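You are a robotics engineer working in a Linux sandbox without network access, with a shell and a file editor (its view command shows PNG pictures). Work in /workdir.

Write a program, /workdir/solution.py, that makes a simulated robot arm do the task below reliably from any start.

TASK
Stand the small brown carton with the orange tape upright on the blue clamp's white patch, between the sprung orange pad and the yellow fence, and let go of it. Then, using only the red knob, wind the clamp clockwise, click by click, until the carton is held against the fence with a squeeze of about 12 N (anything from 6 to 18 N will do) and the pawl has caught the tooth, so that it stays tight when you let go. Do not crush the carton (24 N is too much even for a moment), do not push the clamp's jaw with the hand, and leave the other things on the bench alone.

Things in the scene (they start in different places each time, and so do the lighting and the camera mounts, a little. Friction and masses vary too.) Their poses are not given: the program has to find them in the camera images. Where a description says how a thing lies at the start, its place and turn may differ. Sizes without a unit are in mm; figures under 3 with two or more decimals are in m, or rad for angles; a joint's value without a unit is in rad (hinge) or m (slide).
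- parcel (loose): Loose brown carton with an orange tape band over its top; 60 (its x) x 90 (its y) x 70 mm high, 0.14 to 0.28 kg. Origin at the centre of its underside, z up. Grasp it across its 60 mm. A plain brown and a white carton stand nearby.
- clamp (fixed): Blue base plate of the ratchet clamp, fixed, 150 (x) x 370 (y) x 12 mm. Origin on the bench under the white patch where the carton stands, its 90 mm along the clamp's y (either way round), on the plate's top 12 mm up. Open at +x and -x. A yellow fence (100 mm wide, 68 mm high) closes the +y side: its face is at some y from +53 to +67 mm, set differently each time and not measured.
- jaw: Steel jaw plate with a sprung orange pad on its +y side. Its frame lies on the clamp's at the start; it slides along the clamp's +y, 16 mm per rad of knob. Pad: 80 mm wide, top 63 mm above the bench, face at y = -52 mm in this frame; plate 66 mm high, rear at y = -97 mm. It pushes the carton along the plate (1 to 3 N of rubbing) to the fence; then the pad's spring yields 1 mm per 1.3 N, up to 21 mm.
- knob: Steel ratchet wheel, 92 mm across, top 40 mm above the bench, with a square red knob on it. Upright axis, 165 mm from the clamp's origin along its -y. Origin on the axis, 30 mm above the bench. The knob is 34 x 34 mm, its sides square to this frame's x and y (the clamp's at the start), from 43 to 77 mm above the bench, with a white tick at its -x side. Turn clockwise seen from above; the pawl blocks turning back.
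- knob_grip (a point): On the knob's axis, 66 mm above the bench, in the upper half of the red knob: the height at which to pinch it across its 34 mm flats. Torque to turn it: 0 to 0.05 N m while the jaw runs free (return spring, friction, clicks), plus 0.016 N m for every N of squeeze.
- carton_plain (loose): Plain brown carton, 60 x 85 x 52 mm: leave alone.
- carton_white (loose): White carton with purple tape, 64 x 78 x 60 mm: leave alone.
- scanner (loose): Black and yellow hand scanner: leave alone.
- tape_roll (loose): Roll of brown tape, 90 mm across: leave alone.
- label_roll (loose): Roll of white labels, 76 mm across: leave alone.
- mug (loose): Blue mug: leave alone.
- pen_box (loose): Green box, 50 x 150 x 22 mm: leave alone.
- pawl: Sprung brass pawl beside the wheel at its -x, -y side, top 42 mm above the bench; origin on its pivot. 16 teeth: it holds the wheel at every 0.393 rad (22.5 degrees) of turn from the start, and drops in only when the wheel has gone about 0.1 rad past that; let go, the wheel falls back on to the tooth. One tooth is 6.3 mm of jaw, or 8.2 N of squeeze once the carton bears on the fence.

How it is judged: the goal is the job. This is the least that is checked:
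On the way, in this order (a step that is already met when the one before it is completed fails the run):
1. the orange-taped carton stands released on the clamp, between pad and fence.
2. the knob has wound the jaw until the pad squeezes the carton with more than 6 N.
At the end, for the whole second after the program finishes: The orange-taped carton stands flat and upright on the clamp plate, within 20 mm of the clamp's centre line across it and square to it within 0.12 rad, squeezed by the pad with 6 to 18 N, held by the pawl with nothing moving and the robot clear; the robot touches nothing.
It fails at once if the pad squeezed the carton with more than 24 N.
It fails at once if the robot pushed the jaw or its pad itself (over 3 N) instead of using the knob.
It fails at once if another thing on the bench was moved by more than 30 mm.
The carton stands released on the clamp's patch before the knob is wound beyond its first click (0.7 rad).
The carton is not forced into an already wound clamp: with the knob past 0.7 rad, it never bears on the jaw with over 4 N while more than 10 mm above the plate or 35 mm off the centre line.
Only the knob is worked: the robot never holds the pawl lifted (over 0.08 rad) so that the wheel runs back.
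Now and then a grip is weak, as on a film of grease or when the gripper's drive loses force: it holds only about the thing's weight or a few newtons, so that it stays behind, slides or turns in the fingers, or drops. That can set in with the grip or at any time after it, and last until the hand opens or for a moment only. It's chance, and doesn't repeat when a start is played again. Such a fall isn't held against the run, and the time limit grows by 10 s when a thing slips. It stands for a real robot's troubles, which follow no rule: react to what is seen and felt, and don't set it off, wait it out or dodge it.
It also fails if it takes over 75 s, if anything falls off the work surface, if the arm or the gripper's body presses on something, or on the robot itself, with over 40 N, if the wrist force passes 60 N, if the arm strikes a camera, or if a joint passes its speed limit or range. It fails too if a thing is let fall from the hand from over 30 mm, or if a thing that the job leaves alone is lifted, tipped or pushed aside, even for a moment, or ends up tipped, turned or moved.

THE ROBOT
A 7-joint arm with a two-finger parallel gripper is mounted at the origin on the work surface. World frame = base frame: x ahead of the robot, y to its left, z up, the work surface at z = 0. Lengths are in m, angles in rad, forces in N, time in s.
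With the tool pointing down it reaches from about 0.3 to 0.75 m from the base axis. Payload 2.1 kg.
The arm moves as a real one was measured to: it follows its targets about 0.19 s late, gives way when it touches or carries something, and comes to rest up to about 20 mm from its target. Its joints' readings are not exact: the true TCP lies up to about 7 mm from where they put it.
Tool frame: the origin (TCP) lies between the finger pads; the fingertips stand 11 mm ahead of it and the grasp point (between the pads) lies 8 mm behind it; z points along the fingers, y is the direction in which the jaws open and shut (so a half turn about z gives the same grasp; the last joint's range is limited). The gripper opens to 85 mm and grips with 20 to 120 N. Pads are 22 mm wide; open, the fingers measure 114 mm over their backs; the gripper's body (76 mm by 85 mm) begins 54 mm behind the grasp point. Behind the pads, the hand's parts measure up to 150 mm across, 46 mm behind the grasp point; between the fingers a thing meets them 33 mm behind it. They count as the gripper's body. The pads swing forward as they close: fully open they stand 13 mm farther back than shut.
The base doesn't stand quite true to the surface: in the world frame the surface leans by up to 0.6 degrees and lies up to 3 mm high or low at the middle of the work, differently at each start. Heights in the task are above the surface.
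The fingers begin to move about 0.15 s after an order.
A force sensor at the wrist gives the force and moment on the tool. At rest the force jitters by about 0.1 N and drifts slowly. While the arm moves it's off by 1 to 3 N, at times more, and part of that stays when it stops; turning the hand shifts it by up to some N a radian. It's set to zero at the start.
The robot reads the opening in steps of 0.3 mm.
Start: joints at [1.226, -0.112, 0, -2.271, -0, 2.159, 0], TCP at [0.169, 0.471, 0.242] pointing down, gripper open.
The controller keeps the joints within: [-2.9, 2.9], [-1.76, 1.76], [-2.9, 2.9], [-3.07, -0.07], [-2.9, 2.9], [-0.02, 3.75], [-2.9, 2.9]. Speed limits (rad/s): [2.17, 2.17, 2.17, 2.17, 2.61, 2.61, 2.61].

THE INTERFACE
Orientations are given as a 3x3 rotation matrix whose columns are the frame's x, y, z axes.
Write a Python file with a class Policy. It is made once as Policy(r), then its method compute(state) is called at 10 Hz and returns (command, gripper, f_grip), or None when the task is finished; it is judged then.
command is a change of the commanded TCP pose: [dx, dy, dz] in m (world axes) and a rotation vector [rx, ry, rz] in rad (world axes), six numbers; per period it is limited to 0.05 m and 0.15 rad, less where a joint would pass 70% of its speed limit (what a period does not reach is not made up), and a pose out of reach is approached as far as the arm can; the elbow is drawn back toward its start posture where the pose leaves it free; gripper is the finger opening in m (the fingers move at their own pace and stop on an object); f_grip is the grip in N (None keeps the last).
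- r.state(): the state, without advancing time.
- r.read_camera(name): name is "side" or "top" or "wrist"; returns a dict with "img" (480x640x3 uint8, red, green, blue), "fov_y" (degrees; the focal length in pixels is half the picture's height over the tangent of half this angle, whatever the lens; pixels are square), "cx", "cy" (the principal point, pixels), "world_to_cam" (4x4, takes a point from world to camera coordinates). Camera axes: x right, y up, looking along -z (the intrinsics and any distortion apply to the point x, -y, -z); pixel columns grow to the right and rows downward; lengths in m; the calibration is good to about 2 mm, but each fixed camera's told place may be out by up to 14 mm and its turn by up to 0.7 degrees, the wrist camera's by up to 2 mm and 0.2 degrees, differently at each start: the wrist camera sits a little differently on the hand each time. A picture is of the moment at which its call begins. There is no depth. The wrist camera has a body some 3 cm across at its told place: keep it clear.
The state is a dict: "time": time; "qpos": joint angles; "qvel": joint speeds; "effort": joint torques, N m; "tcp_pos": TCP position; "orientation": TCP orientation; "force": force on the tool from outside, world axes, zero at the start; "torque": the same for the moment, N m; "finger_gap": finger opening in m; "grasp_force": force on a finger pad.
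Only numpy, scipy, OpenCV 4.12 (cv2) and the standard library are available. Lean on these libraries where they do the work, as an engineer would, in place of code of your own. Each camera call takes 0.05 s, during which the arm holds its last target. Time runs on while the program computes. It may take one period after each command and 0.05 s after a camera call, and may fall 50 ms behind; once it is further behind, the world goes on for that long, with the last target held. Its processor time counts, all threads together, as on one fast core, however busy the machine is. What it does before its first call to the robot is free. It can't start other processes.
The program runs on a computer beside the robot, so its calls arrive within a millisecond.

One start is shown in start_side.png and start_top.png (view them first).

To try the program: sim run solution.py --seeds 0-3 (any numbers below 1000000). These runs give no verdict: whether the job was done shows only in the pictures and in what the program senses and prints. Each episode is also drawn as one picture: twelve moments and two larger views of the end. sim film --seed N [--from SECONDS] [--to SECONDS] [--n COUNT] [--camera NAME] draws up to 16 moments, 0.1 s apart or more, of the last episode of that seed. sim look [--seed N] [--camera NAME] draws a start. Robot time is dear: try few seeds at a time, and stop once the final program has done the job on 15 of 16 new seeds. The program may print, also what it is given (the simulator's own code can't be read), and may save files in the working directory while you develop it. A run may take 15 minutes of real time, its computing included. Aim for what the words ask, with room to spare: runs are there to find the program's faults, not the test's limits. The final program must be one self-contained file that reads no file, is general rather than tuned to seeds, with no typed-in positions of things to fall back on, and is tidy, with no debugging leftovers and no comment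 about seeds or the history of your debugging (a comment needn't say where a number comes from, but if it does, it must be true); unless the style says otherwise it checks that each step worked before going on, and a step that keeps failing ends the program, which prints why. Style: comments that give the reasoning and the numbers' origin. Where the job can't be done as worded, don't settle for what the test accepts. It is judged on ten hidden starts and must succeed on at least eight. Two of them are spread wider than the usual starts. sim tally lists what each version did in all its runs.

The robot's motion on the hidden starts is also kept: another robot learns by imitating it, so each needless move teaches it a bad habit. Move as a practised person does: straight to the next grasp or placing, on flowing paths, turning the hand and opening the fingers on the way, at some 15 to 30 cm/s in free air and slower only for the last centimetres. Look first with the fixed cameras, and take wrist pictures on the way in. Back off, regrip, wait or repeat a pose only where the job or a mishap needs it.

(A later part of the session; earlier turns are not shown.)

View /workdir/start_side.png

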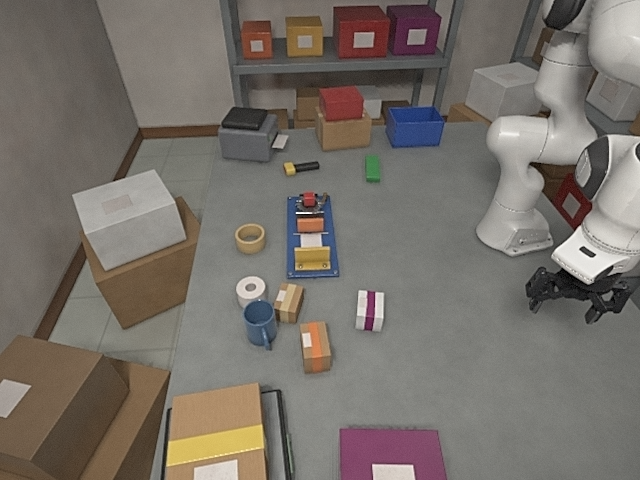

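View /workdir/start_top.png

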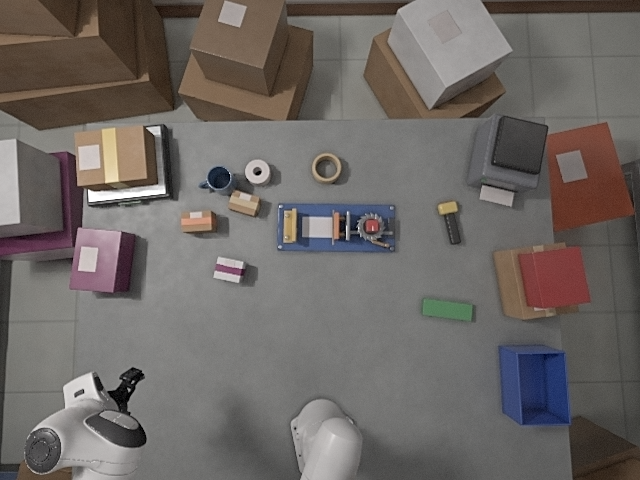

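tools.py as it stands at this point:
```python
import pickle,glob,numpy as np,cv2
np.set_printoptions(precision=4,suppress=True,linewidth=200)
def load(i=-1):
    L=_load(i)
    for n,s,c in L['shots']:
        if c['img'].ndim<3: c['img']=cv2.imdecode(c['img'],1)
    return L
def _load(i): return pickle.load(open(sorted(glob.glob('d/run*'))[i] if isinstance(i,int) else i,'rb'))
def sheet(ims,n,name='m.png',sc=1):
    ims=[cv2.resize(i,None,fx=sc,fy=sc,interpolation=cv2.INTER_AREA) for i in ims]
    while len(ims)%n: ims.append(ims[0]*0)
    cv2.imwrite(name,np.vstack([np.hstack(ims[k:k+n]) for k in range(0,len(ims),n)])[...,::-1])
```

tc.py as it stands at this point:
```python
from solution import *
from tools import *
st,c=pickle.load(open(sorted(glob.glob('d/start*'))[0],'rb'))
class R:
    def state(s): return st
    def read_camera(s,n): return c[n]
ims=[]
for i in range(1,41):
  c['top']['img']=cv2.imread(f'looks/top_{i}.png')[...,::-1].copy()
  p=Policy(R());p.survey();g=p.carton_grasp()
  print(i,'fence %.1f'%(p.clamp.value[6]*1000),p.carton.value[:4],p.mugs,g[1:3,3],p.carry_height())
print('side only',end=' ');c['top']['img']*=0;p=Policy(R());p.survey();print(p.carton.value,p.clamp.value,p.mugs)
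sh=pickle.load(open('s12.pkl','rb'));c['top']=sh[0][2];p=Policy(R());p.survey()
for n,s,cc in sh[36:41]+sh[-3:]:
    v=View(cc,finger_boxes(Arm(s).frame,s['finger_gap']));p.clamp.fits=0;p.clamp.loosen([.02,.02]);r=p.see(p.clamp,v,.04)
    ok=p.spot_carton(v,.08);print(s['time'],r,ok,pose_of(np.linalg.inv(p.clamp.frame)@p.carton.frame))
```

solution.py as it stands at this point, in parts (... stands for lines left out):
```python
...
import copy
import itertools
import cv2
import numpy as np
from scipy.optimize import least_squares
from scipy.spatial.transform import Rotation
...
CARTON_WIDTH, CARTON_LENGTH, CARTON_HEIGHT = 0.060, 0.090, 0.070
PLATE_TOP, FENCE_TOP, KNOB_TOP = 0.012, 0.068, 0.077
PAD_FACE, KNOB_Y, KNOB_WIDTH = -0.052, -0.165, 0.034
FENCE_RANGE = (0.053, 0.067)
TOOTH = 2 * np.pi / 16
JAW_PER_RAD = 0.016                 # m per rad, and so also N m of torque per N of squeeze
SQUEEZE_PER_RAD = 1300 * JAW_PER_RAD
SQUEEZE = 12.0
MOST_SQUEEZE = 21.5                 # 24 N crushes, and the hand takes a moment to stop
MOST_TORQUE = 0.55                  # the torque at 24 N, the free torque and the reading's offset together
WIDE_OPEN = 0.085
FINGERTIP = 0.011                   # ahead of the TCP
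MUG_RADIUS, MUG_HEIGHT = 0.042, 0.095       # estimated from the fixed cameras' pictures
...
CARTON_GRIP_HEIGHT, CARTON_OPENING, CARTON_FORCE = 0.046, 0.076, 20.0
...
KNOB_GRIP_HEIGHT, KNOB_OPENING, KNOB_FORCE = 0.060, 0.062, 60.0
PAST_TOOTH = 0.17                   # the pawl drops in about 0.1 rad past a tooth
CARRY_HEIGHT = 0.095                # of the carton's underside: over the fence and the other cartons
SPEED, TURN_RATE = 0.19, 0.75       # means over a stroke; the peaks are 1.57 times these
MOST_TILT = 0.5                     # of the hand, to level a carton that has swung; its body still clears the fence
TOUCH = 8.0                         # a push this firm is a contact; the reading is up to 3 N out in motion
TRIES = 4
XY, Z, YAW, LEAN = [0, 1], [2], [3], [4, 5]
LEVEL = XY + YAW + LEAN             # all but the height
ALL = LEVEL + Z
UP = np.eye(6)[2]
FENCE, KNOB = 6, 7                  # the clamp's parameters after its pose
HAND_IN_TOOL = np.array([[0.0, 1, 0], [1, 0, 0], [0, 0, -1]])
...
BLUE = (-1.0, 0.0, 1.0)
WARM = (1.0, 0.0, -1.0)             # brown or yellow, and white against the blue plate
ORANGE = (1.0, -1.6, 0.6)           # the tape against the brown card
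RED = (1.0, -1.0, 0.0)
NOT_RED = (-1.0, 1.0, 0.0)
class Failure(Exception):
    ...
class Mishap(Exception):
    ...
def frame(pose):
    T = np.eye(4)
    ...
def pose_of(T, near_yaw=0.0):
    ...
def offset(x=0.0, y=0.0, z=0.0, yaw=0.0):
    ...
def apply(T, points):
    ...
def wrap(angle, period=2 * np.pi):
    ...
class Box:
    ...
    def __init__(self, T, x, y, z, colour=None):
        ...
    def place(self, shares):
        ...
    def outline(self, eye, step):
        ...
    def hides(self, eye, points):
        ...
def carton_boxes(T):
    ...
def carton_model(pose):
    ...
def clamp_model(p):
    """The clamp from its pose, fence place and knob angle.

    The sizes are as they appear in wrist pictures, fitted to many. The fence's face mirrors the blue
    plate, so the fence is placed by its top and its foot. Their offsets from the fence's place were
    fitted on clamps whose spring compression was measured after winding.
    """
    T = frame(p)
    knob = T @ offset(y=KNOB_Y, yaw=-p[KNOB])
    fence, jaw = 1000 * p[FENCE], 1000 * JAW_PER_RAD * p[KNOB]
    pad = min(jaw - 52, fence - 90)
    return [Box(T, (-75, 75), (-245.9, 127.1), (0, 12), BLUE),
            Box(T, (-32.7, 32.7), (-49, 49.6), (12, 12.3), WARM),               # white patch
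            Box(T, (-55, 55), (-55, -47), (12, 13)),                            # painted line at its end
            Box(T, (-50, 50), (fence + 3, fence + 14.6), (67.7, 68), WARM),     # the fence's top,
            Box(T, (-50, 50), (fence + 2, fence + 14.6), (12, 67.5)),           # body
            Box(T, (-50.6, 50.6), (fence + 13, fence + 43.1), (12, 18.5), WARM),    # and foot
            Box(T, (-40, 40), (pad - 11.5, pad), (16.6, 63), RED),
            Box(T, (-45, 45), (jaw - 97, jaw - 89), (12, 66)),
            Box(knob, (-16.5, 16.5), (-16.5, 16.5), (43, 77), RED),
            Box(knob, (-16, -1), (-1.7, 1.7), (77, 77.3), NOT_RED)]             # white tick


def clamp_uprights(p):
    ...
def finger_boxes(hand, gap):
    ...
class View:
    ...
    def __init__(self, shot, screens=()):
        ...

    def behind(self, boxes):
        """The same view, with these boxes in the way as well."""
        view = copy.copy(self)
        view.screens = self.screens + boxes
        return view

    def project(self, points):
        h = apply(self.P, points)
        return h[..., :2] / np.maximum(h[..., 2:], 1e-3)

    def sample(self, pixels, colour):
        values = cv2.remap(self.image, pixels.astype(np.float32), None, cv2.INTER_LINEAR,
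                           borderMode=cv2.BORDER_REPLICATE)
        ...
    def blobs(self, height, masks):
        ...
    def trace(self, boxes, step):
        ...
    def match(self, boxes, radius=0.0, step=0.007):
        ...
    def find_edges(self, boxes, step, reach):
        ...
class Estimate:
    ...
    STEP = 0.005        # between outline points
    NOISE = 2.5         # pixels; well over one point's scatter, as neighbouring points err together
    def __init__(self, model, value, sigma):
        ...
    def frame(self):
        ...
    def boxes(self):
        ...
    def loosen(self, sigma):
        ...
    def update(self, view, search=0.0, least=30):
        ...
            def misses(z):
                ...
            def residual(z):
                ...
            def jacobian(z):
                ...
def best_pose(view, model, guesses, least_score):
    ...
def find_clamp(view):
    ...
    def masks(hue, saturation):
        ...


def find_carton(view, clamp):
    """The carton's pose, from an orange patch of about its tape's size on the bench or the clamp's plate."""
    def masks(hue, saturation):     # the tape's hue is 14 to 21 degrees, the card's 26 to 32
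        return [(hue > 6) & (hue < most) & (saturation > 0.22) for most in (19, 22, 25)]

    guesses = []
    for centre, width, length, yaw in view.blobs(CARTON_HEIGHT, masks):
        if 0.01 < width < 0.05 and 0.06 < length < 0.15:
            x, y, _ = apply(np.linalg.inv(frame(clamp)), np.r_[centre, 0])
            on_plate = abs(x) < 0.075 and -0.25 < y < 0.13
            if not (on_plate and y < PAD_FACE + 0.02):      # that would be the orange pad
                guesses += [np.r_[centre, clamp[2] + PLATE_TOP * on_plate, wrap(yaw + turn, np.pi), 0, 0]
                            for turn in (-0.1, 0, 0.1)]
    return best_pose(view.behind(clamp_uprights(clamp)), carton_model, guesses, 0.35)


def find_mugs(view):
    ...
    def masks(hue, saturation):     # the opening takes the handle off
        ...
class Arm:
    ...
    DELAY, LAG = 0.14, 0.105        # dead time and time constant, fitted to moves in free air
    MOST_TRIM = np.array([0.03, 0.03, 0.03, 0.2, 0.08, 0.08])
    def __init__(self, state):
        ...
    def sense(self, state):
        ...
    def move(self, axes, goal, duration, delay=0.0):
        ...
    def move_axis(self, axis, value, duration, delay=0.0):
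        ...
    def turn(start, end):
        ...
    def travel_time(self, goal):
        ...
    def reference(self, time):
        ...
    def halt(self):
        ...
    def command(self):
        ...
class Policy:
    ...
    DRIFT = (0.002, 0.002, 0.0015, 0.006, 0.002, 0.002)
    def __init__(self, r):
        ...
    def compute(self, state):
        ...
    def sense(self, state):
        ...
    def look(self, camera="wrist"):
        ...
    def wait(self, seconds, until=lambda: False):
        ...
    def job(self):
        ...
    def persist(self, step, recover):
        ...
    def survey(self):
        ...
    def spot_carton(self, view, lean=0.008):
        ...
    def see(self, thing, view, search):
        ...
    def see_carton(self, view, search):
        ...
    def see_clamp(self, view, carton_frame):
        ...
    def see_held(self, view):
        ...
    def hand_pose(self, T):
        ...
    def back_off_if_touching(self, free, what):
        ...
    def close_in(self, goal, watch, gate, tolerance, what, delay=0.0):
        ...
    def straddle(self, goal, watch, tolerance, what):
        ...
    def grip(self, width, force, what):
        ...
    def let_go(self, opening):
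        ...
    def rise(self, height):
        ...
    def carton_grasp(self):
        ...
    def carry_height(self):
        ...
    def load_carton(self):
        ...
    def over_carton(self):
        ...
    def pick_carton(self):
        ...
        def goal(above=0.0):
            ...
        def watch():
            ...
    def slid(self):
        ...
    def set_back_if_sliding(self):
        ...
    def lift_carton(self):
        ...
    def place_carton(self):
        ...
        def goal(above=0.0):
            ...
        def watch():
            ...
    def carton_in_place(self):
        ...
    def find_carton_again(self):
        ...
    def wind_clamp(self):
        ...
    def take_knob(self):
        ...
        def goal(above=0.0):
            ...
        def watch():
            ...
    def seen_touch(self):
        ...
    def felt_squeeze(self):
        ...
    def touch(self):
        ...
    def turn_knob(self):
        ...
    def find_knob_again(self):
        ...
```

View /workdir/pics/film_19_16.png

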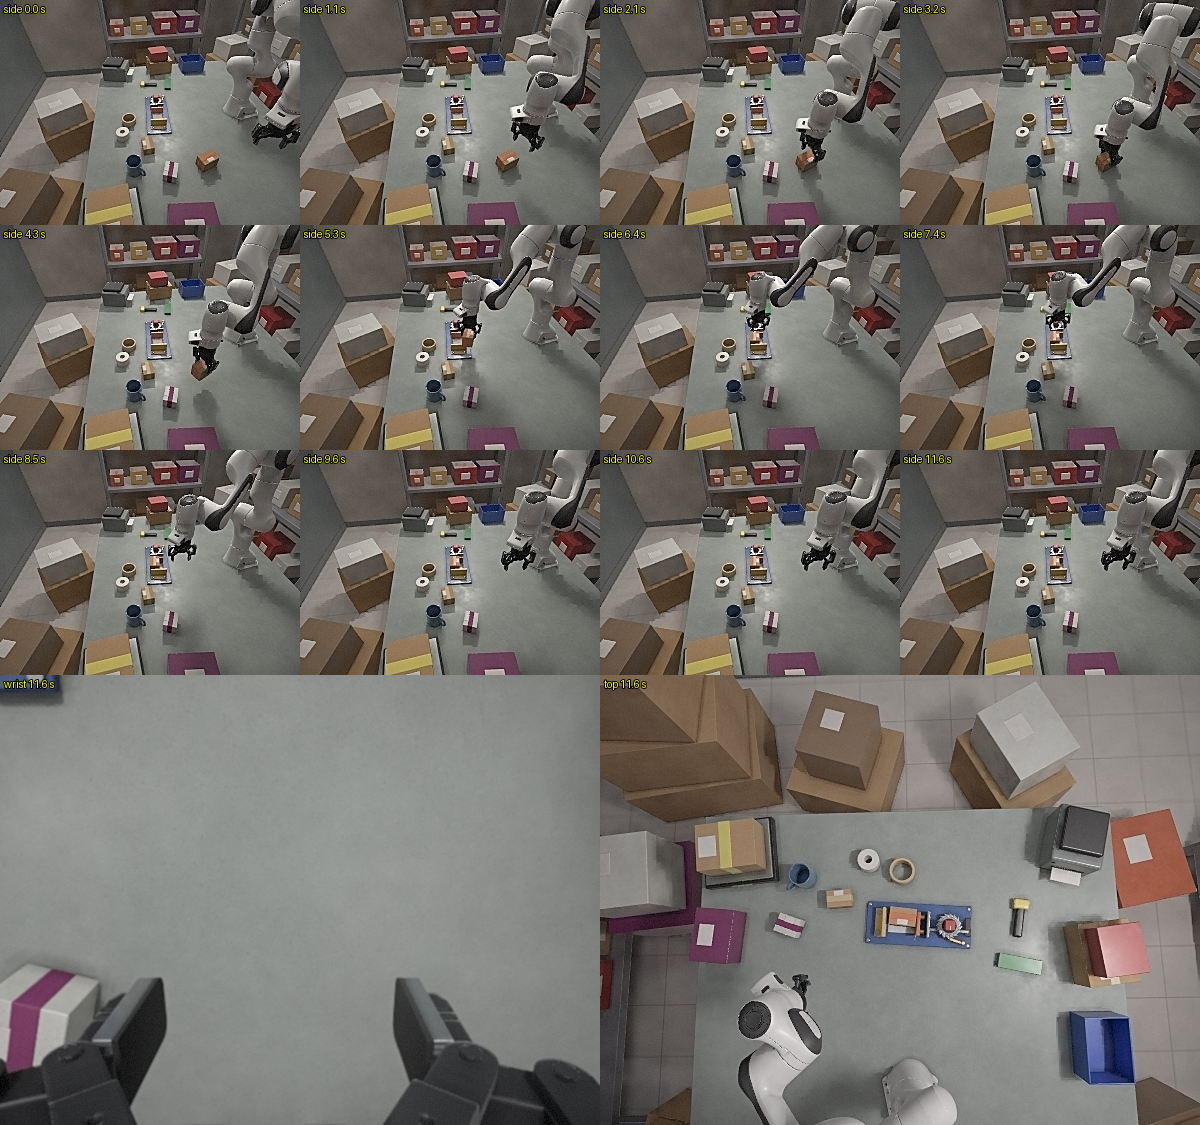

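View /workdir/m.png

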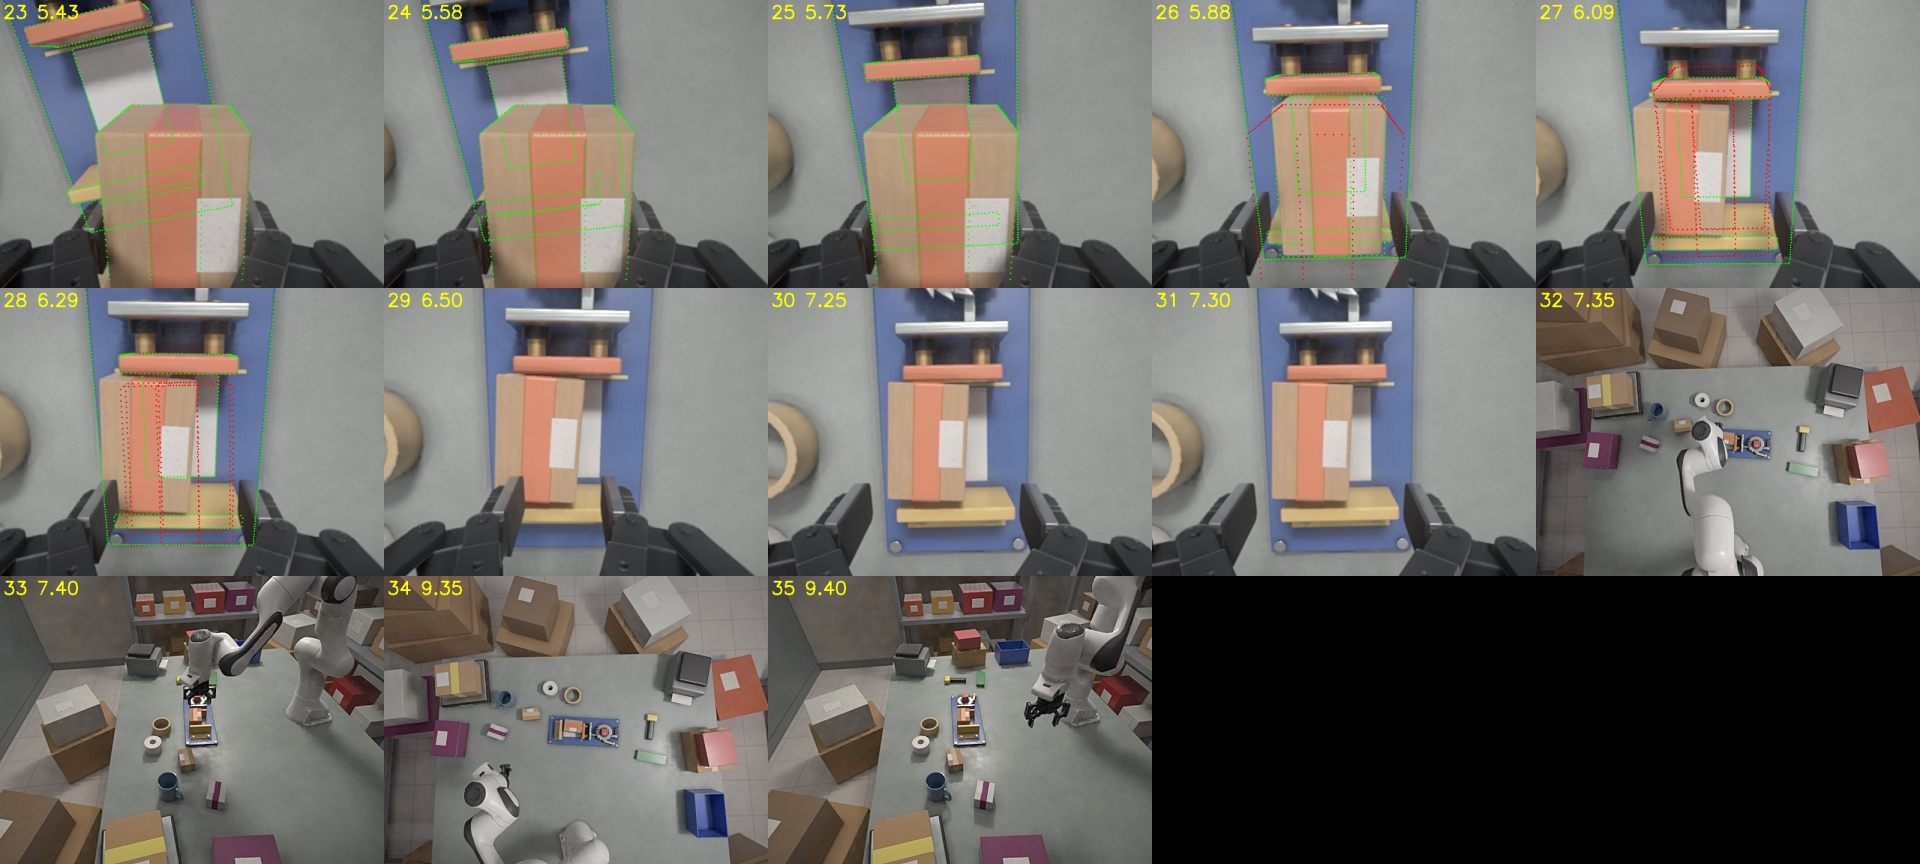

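```bash
cd /workdir && python3 - <<'E'
s=open('solution.py').read()
def rep(a,b,n=1):
    global s
    assert s.count(a)==n,(a,s.count(a))
    s=s.replace(a,b)
rep('''    def project(self, points):
''','''    def without(self, box):
        """The same view, with this box and a few pixels round it painted black."""
        view = copy.copy(self)
        view.image = self.image.copy()
        corners = self.project(box.place(np.array(list(itertools.product((0, 1), repeat=3)))))
        hull = cv2.convexHull(np.clip(corners, -5000, 5000).astype(np.int32))
        cv2.fillConvexPoly(view.image, hull, 0)
        cv2.polylines(view.image, [hull], True, 0, 5)
        return view

    def project(self, points):
''')
rep('''    guesses = []
    for centre, width, length, yaw in view.blobs(CARTON_HEIGHT, masks):
''','''    # The clamp's pad is of the same orange, and would merge with the tape of a carton beside it.
    pad, guesses = clamp_model(clamp)[PAD], []
    for centre, width, length, yaw in view.without(pad).blobs(CARTON_HEIGHT, masks):
''')
rep("# that would be the orange pad","# what is left of the pad")
rep('''            Box(T, (-40, 40), (pad - 11.5, pad), (16.6, 63), RED),
            Box(T, (-45, 45), (jaw - 97, jaw - 89), (12, 66)),
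            Box(knob, (-16.5, 16.5), (-16.5, 16.5), (43, 77), RED),
            Box(knob, (-16, -1), (-1.7, 1.7), (77, 77.3), NOT_RED)]             # white tick
''','''            Box(knob, (-16.5, 16.5), (-16.5, 16.5), (43, 77), RED),
            Box(knob, (-16, -1), (-1.7, 1.7), (77, 77.3), NOT_RED),             # white tick
            Box(T, (-45, 45), (jaw - 97, jaw - 89), (12, 66)),                  # jaw plate
            Box(T, (-40, 40), (pad - 11.5, pad), (16.6, 63), RED)]              # pad
''')
rep("clamp_model(clamp)[PAD]","clamp_model(clamp)[-1]")
open('solution.py','w').write(s)
E
cat > spot.py <<'E'
from tools import *
from solution import *
import sys
L=load(sys.argv[1]); 
for k in map(int,sys.argv[2:]):
    cl=[f for f in L['fits'] if f[1]=='clamp' and f[0]<=k][-1][3]
    n,st,c=L['shots'][k]
    T=np.eye(4);T[:3,:3]=st['orientation']@HAND_IN_TOOL;T[:3,3]=st['tcp_pos']
    v=View(c,finger_boxes(T,st['finger_gap']))
    f=find_carton(v,cl)
    if f is None: print(k,n,None);continue
    e=Estimate(carton_model,f,(0.005,0.005,0.002,0.1,.08,.08)); ok=e.update(v.behind(clamp_uprights(cl)))
    print(k,n,ok,v.match(carton_model(f))[1],pose_of(np.linalg.inv(frame(cl))@e.frame))
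E
python3 spot.py d/run_1799219757145_ed3f.pkl 29 30 31 32 33 34 35; python3 tc.py | tail -42; python3 show.py d/run_1799219471190_eb1c.pkl f | grep carton | tail -42
```

```text
29 wrist True 0.774211135091661 [ 0.0228 -0.0031  0.0147 -0.0615 -0.0319  0.0102]
30 wrist True 0.8358678000313895 [ 0.0215 -0.0018  0.015  -0.0546 -0.0056  0.0209]
31 wrist True 0.8454280580793109 [ 0.0219 -0.0019  0.0149 -0.054  -0.011   0.0218]
32 top None
33 side None
34 top True 0.6072117275661892 [ 0.0047 -0.0151  0.0116 -0.0522 -0.0105  0.0134]
35 side None
8 fence 59.2 [ 0.4348  0.2347 -0.0002 -0.5682] [array([0.6908, 0.3516])] [0.    0.046] 0.095
9 fence 62.4 [ 0.5484  0.3734 -0.0004  0.7201] [array([0.6712, 0.3846]), array([ 0.186, -0.552])] [0.    0.046] 0.095
10 fence 54.1 [ 0.509   0.2025 -0.0003  1.1298] [array([0.771, 0.355]), array([ 0.188, -0.532])] [0.    0.046] 0.095
11 fence 62.5 [ 0.582   0.2988 -0.0002  0.019 ] [array([0.68 , 0.343]), array([ 0.181, -0.559])] [-0.015  0.055] 0.115
12 fence 57.3 [ 0.4773  0.3055 -0.0002 -0.5241] [array([0.7256, 0.4017])] [0.    0.046] 0.095
13 fence 63.4 [ 0.5771  0.2157 -0.0003  0.2646] [array([0.6738, 0.3956]), array([ 0.188, -0.55 ])] [0.    0.046] 0.095
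14 fence 60.4 [ 0.601   0.3648 -0.0002 -0.6919] [array([0.735, 0.393]), array([ 0.188, -0.539])] [0.    0.046] 0.095
15 fence 55.9 [ 0.4543  0.3849 -0.0003 -1.0518] [array([0.6815, 0.3411]), array([ 0.184, -0.552])] [0.    0.046] 0.095
16 fence 53.9 [ 0.3211  0.377  -0.0002 -1.2414] [array([0.6863, 0.3637])] [0.    0.046] 0.095
17 fence 57.6 [ 0.5855  0.4242 -0.0002  1.3955] [array([0.7274, 0.3642])] [0.    0.046] 0.095
18 fence 60.3 [ 0.5388  0.2066 -0.0003 -0.9296] [array([0.7658, 0.3069]), array([ 0.187, -0.549])] [0.    0.046] 0.095
19 fence 60.9 [ 0.4349  0.3303 -0.0002 -1.1979] [array([0.7195, 0.3565])] [0.    0.046] 0.095
20 fence 54.9 [ 0.51    0.3177 -0.0001  1.267 ] [array([0.7541, 0.3865]), array([ 0.191, -0.537])] [0.    0.046] 0.095
21 fence 62.5 [ 0.5504  0.321  -0.0002  0.8441] [array([0.7082, 0.3624]), array([ 0.184, -0.544])] [0.    0.046] 0.095
22 fence 63.4 [ 0.5348  0.3406 -0.0001  0.7962] [array([0.6918, 0.3714]), array([ 0.182, -0.565])] [0.    0.046] 0.095
23 fence 62.3 [ 0.5373  0.3329 -0.0003 -0.4843] [array([0.7299, 0.3456]), array([ 0.189, -0.541])] [0.    0.046] 0.095
24 fence 59.8 [ 0.5774  0.2063 -0.0002  0.5139] [array([0.7263, 0.3487])] [0.    0.046] 0.095
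25 fence 56.4 [ 0.3808  0.2686 -0.0002  1.1307] [array([0.7466, 0.3598]), array([ 0.199, -0.552])] [0.    0.046] 0.095
26 fence 59.7 [ 0.4959  0.4809 -0.0003  1.1586] [array([0.756 , 0.3566]), array([ 0.182, -0.543])] [0.    0.046] 0.095
27 fence 60.7 [ 0.4933  0.3218 -0.0002  0.0483] [array([0.729, 0.369]), array([ 0.188, -0.55 ])] [0.    0.046] 0.095
28 fence 56.9 [ 0.5055  0.2959 -0.0001  0.0197] [array([0.674, 0.325])] [0.    0.046] 0.095
29 fence 53.5 [ 0.4332  0.234  -0.0001  1.3107] [array([0.6674, 0.3286]), array([ 0.183, -0.568])] [0.    0.046] 0.095
30 fence 64.1 [ 0.5458  0.3845 -0.0003 -0.9713] [array([0.6674, 0.3669])] [0.    0.046] 0.095
31 fence 54.2 [ 0.4644  0.3535 -0.0003  0.1443] [array([0.705, 0.374])] [0.    0.046] 0.095
32 fence 64.5 [ 0.5829  0.2367 -0.0002 -0.2088] [array([0.7914, 0.3871]), array([ 0.196, -0.554])] [0.    0.046] 0.095
33 fence 58.2 [ 0.3799  0.3299 -0.     -0.2733] [array([0.742 , 0.3593]), array([ 0.182, -0.553])] [0.    0.046] 0.095
34 fence 61.7 [ 0.4597  0.2843 -0.0002  0.0716] [array([0.706, 0.36 ])] [0.    0.046] 0.095
35 fence 54.4 [ 0.6069  0.3513 -0.0003 -1.3121] [array([0.7342, 0.3476]), array([ 0.181, -0.562])] [0.    0.046] 0.095
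36 fence 59.6 [ 0.5474  0.4526 -0.0002 -0.1094] [array([0.717, 0.383]), array([ 0.184, -0.535])] [0.    0.046] 0.095
37 fence 59.2 [ 0.536   0.1572 -0.0001  1.3745] [array([0.6505, 0.3125])] [0.    0.046] 0.095
38 fence 54.8 [ 0.5519  0.2984 -0.0003  0.4453] [array([0.6821, 0.3905]), array([ 0.187, -0.552])] [0.    0.046] 0.095
39 fence 62.0 [ 0.5836  0.3345 -0.0003 -1.1782] [array([0.6736, 0.4232]), array([ 0.188, -0.543])] [0.    0.046] 0.095
40 fence 63.4 [ 0.548   0.3315 -0.0002 -0.0766] [array([0.812, 0.282])] [0.    0.046] 0.095
side only [ 0.5321  0.278  -0.0004 -1.3074  0.0006 -0.0011] [ 0.442   0.0542 -0.      0.2145  0.      0.      0.0604  0.    ] [array([0.669, 0.394]), array([ 0.197, -0.532])]
8.1333 True True [ 0.      0.0006  0.0145 -0.0031 -0.0158 -0.0011]
8.7833 True False [-0.0009  0.0035  0.0154 -0.0006 -0.007   0.0089]
8.9333 True True [ 0.0004  0.0012  0.0157 -0.0028 -0.0036  0.0108]
9.0833 True True [-0.0016  0.0042  0.0153 -0.0022  0.0286  0.058 ]
9.2333 True True [-0.0001  0.0013  0.0158 -0.0031  0.006   0.0131]
14.1833 True True [-0.0026  0.0017  0.011   0.0125  0.081   0.0183]
14.8333 True True [-0.0025  0.0166  0.0147  0.0156  0.0454  0.0344]
15.0583 True False [-0.0027  0.0173  0.0148  0.016   0.0452  0.0353]
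2 1.94 carton True   527.0   198.9     3.7  -919.1   -12.1    -5.1 |  0.5  0.3  1.3  6.6  6.5  5.8
3 2.09 carton True   525.8   198.6     4.3  -916.9   -16.8    -8.8 |  0.4  0.3  1.0  5.2  5.9  5.0
4 2.24 carton True   524.6   198.5     4.9  -914.1   -18.6    -9.6 |  0.4  0.3  0.7  4.1  5.4  4.8
5 2.39 carton True   523.8   198.4     4.6  -911.8   -19.7   -10.5 |  0.3  0.3  0.6  3.8  5.1  4.6
6 2.54 carton True   523.1   198.9     4.3  -910.3   -20.6   -11.1 |  0.3  0.3  0.5  3.6  4.8  4.4
7 2.69 carton True   522.7   199.3     4.3  -909.5   -21.0   -11.5 |  0.3  0.3  0.5  3.5  4.5  4.2
8 2.84 carton True   522.7   199.4     4.3  -909.6   -21.6   -11.9 |  0.3  0.3  0.4  3.4  4.3  4.1
9 2.99 carton True   522.6   199.4     4.2  -909.5   -22.2   -11.8 |  0.3  0.2  0.4  3.3  4.1  4.0
26 6.79 carton False   522.6   199.4     4.2  -909.5   -22.2   -11.8 |  6.0  6.0  3.0 80.0 10.0 10.0
28 6.89 carton True   462.7  -106.9    13.1   -65.5    26.8    -3.9 |  2.2  3.3  2.0 49.3 37.1 52.2
29 7.04 carton False   462.7  -106.9    13.1   -65.5    26.8    -3.9 | 20.0 20.0  6.0 60.0 80.0 80.0
30 7.19 carton False   462.7  -106.9    13.1   -65.5    26.8    -3.9 | 20.0 20.0  6.0 60.0 80.0 80.0
31 7.34 carton True   477.3  -102.1    11.9  -117.4  -134.8     0.1 |  0.5  2.5  1.6  7.8  8.6 40.7
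32 7.49 carton False   477.3  -102.1    11.9  -117.4  -134.8     0.1 |  2.1  3.2  2.2  9.9  8.8 40.7
33 7.64 carton False   477.3  -102.1    11.9  -117.4  -134.8     0.1 |  2.9  3.8  2.6 11.5  9.0 40.8
34 7.79 carton False   477.3  -102.1    11.9  -117.4  -134.8     0.1 |  3.5  4.3  3.0 13.0  9.2 40.8
35 7.94 carton False   477.3  -102.1    11.9  -117.4  -134.8     0.1 |  4.0  4.7  3.4 14.3  9.4 40.9
36 8.09 carton False   477.3  -102.1    11.9  -117.4  -134.8     0.1 |  4.5  5.1  3.7 15.5  9.7 40.9
37 8.24 carton False   477.3  -102.1    11.9  -117.4  -134.8     0.1 |  4.9  5.5  4.0 16.7  9.9 41.0
38 8.39 carton False   477.3  -102.1    11.9  -117.4  -134.8     0.1 |  5.3  5.8  4.3 17.7 10.1 41.0
39 8.54 carton False   477.3  -102.1    11.9  -117.4  -134.8     0.1 |  5.7  6.2  4.5 18.7 10.3 41.1
40 8.69 carton False   477.3  -102.1    11.9  -117.4  -134.8     0.1 |  6.0  6.5  4.8 19.6 10.4 41.1
41 8.84 carton False   477.3  -102.1    11.9  -117.4  -134.8     0.1 |  6.3  6.8  5.0 20.5 10.6 41.2
42 8.99 carton False   477.3  -102.1    11.9  -117.4  -134.8     0.1 |  6.7  7.1  5.2 21.4 10.8 41.2
43 9.14 carton False   477.3  -102.1    11.9  -117.4  -134.8     0.1 |  6.9  7.4  5.4 22.2 11.0 41.3
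44 9.29 carton False   477.3  -102.1    11.9  -117.4  -134.8     0.1 |  7.2  7.6  5.6 23.0 11.2 41.3
45 9.44 carton True   472.9  -104.2    32.3  -136.2  -129.8   -28.2 |  0.8  1.3  1.1  7.7 10.8 30.4
46 9.59 carton False   472.9  -104.2    32.3  -136.2  -129.8   -28.2 |  2.1  2.4  1.9  9.8 11.0 30.4
47 9.74 carton False   472.9  -104.2    32.3  -136.2  -129.8   -28.2 |  2.9  3.1  2.4 11.5 11.2 30.5
48 9.89 carton False   472.9  -104.2    32.3  -136.2  -129.8   -28.2 |  3.5  3.7  2.8 12.9 11.3 30.5
49 10.04 carton False   472.9  -104.2    32.3  -136.2  -129.8   -28.2 |  4.1  4.2  3.2 14.3 11.5 30.6
50 10.19 carton False   472.9  -104.2    32.3  -136.2  -129.8   -28.2 |  4.5  4.7  3.5 15.5 11.7 30.7
51 11.14 carton False   472.9  -104.2    32.3  -136.2  -129.8   -28.2 |  6.0  6.0  3.0 80.0 10.0 10.0
54 11.69 carton True   481.3   -82.8    13.1  -219.4   -13.3   -12.4 |  2.4  3.3  1.8 41.4 43.5 64.4
55 11.84 carton False   481.3   -82.8    13.1  -219.4   -13.3   -12.4 | 20.0 20.0  6.0 60.0 80.0 80.0
56 11.99 carton True   476.5   -86.8    33.0  -168.5   -10.1   -68.5 |  0.7  0.6  0.8  8.2 10.2 18.0
57 12.14 carton True   476.6   -87.0    34.1  -165.7   -10.9   -69.1 |  0.5  0.4  0.7  6.0  7.1 11.9
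58 12.29 carton True   477.0   -87.1    34.9  -164.5   -12.6   -69.5 |  0.5  0.4  0.6  5.7  6.2  9.3
59 12.44 carton True   477.1   -86.6    35.4  -162.5   -13.5   -67.8 |  0.4  0.3  0.6  5.4  5.9  7.9
60 12.59 carton True   477.1   -86.2    35.2  -161.0   -13.9   -64.8 |  0.4  0.3  0.6  5.3  5.7  6.8
61 12.74 carton True   477.2   -85.9    34.6  -159.9   -15.3   -62.0 |  0.4  0.3  0.6  5.0  5.5  6.1
62 12.89 carton True   477.2   -85.7    34.4  -157.9   -16.5   -60.5 |  0.4  0.3  0.6  4.8  5.4  5.6
```

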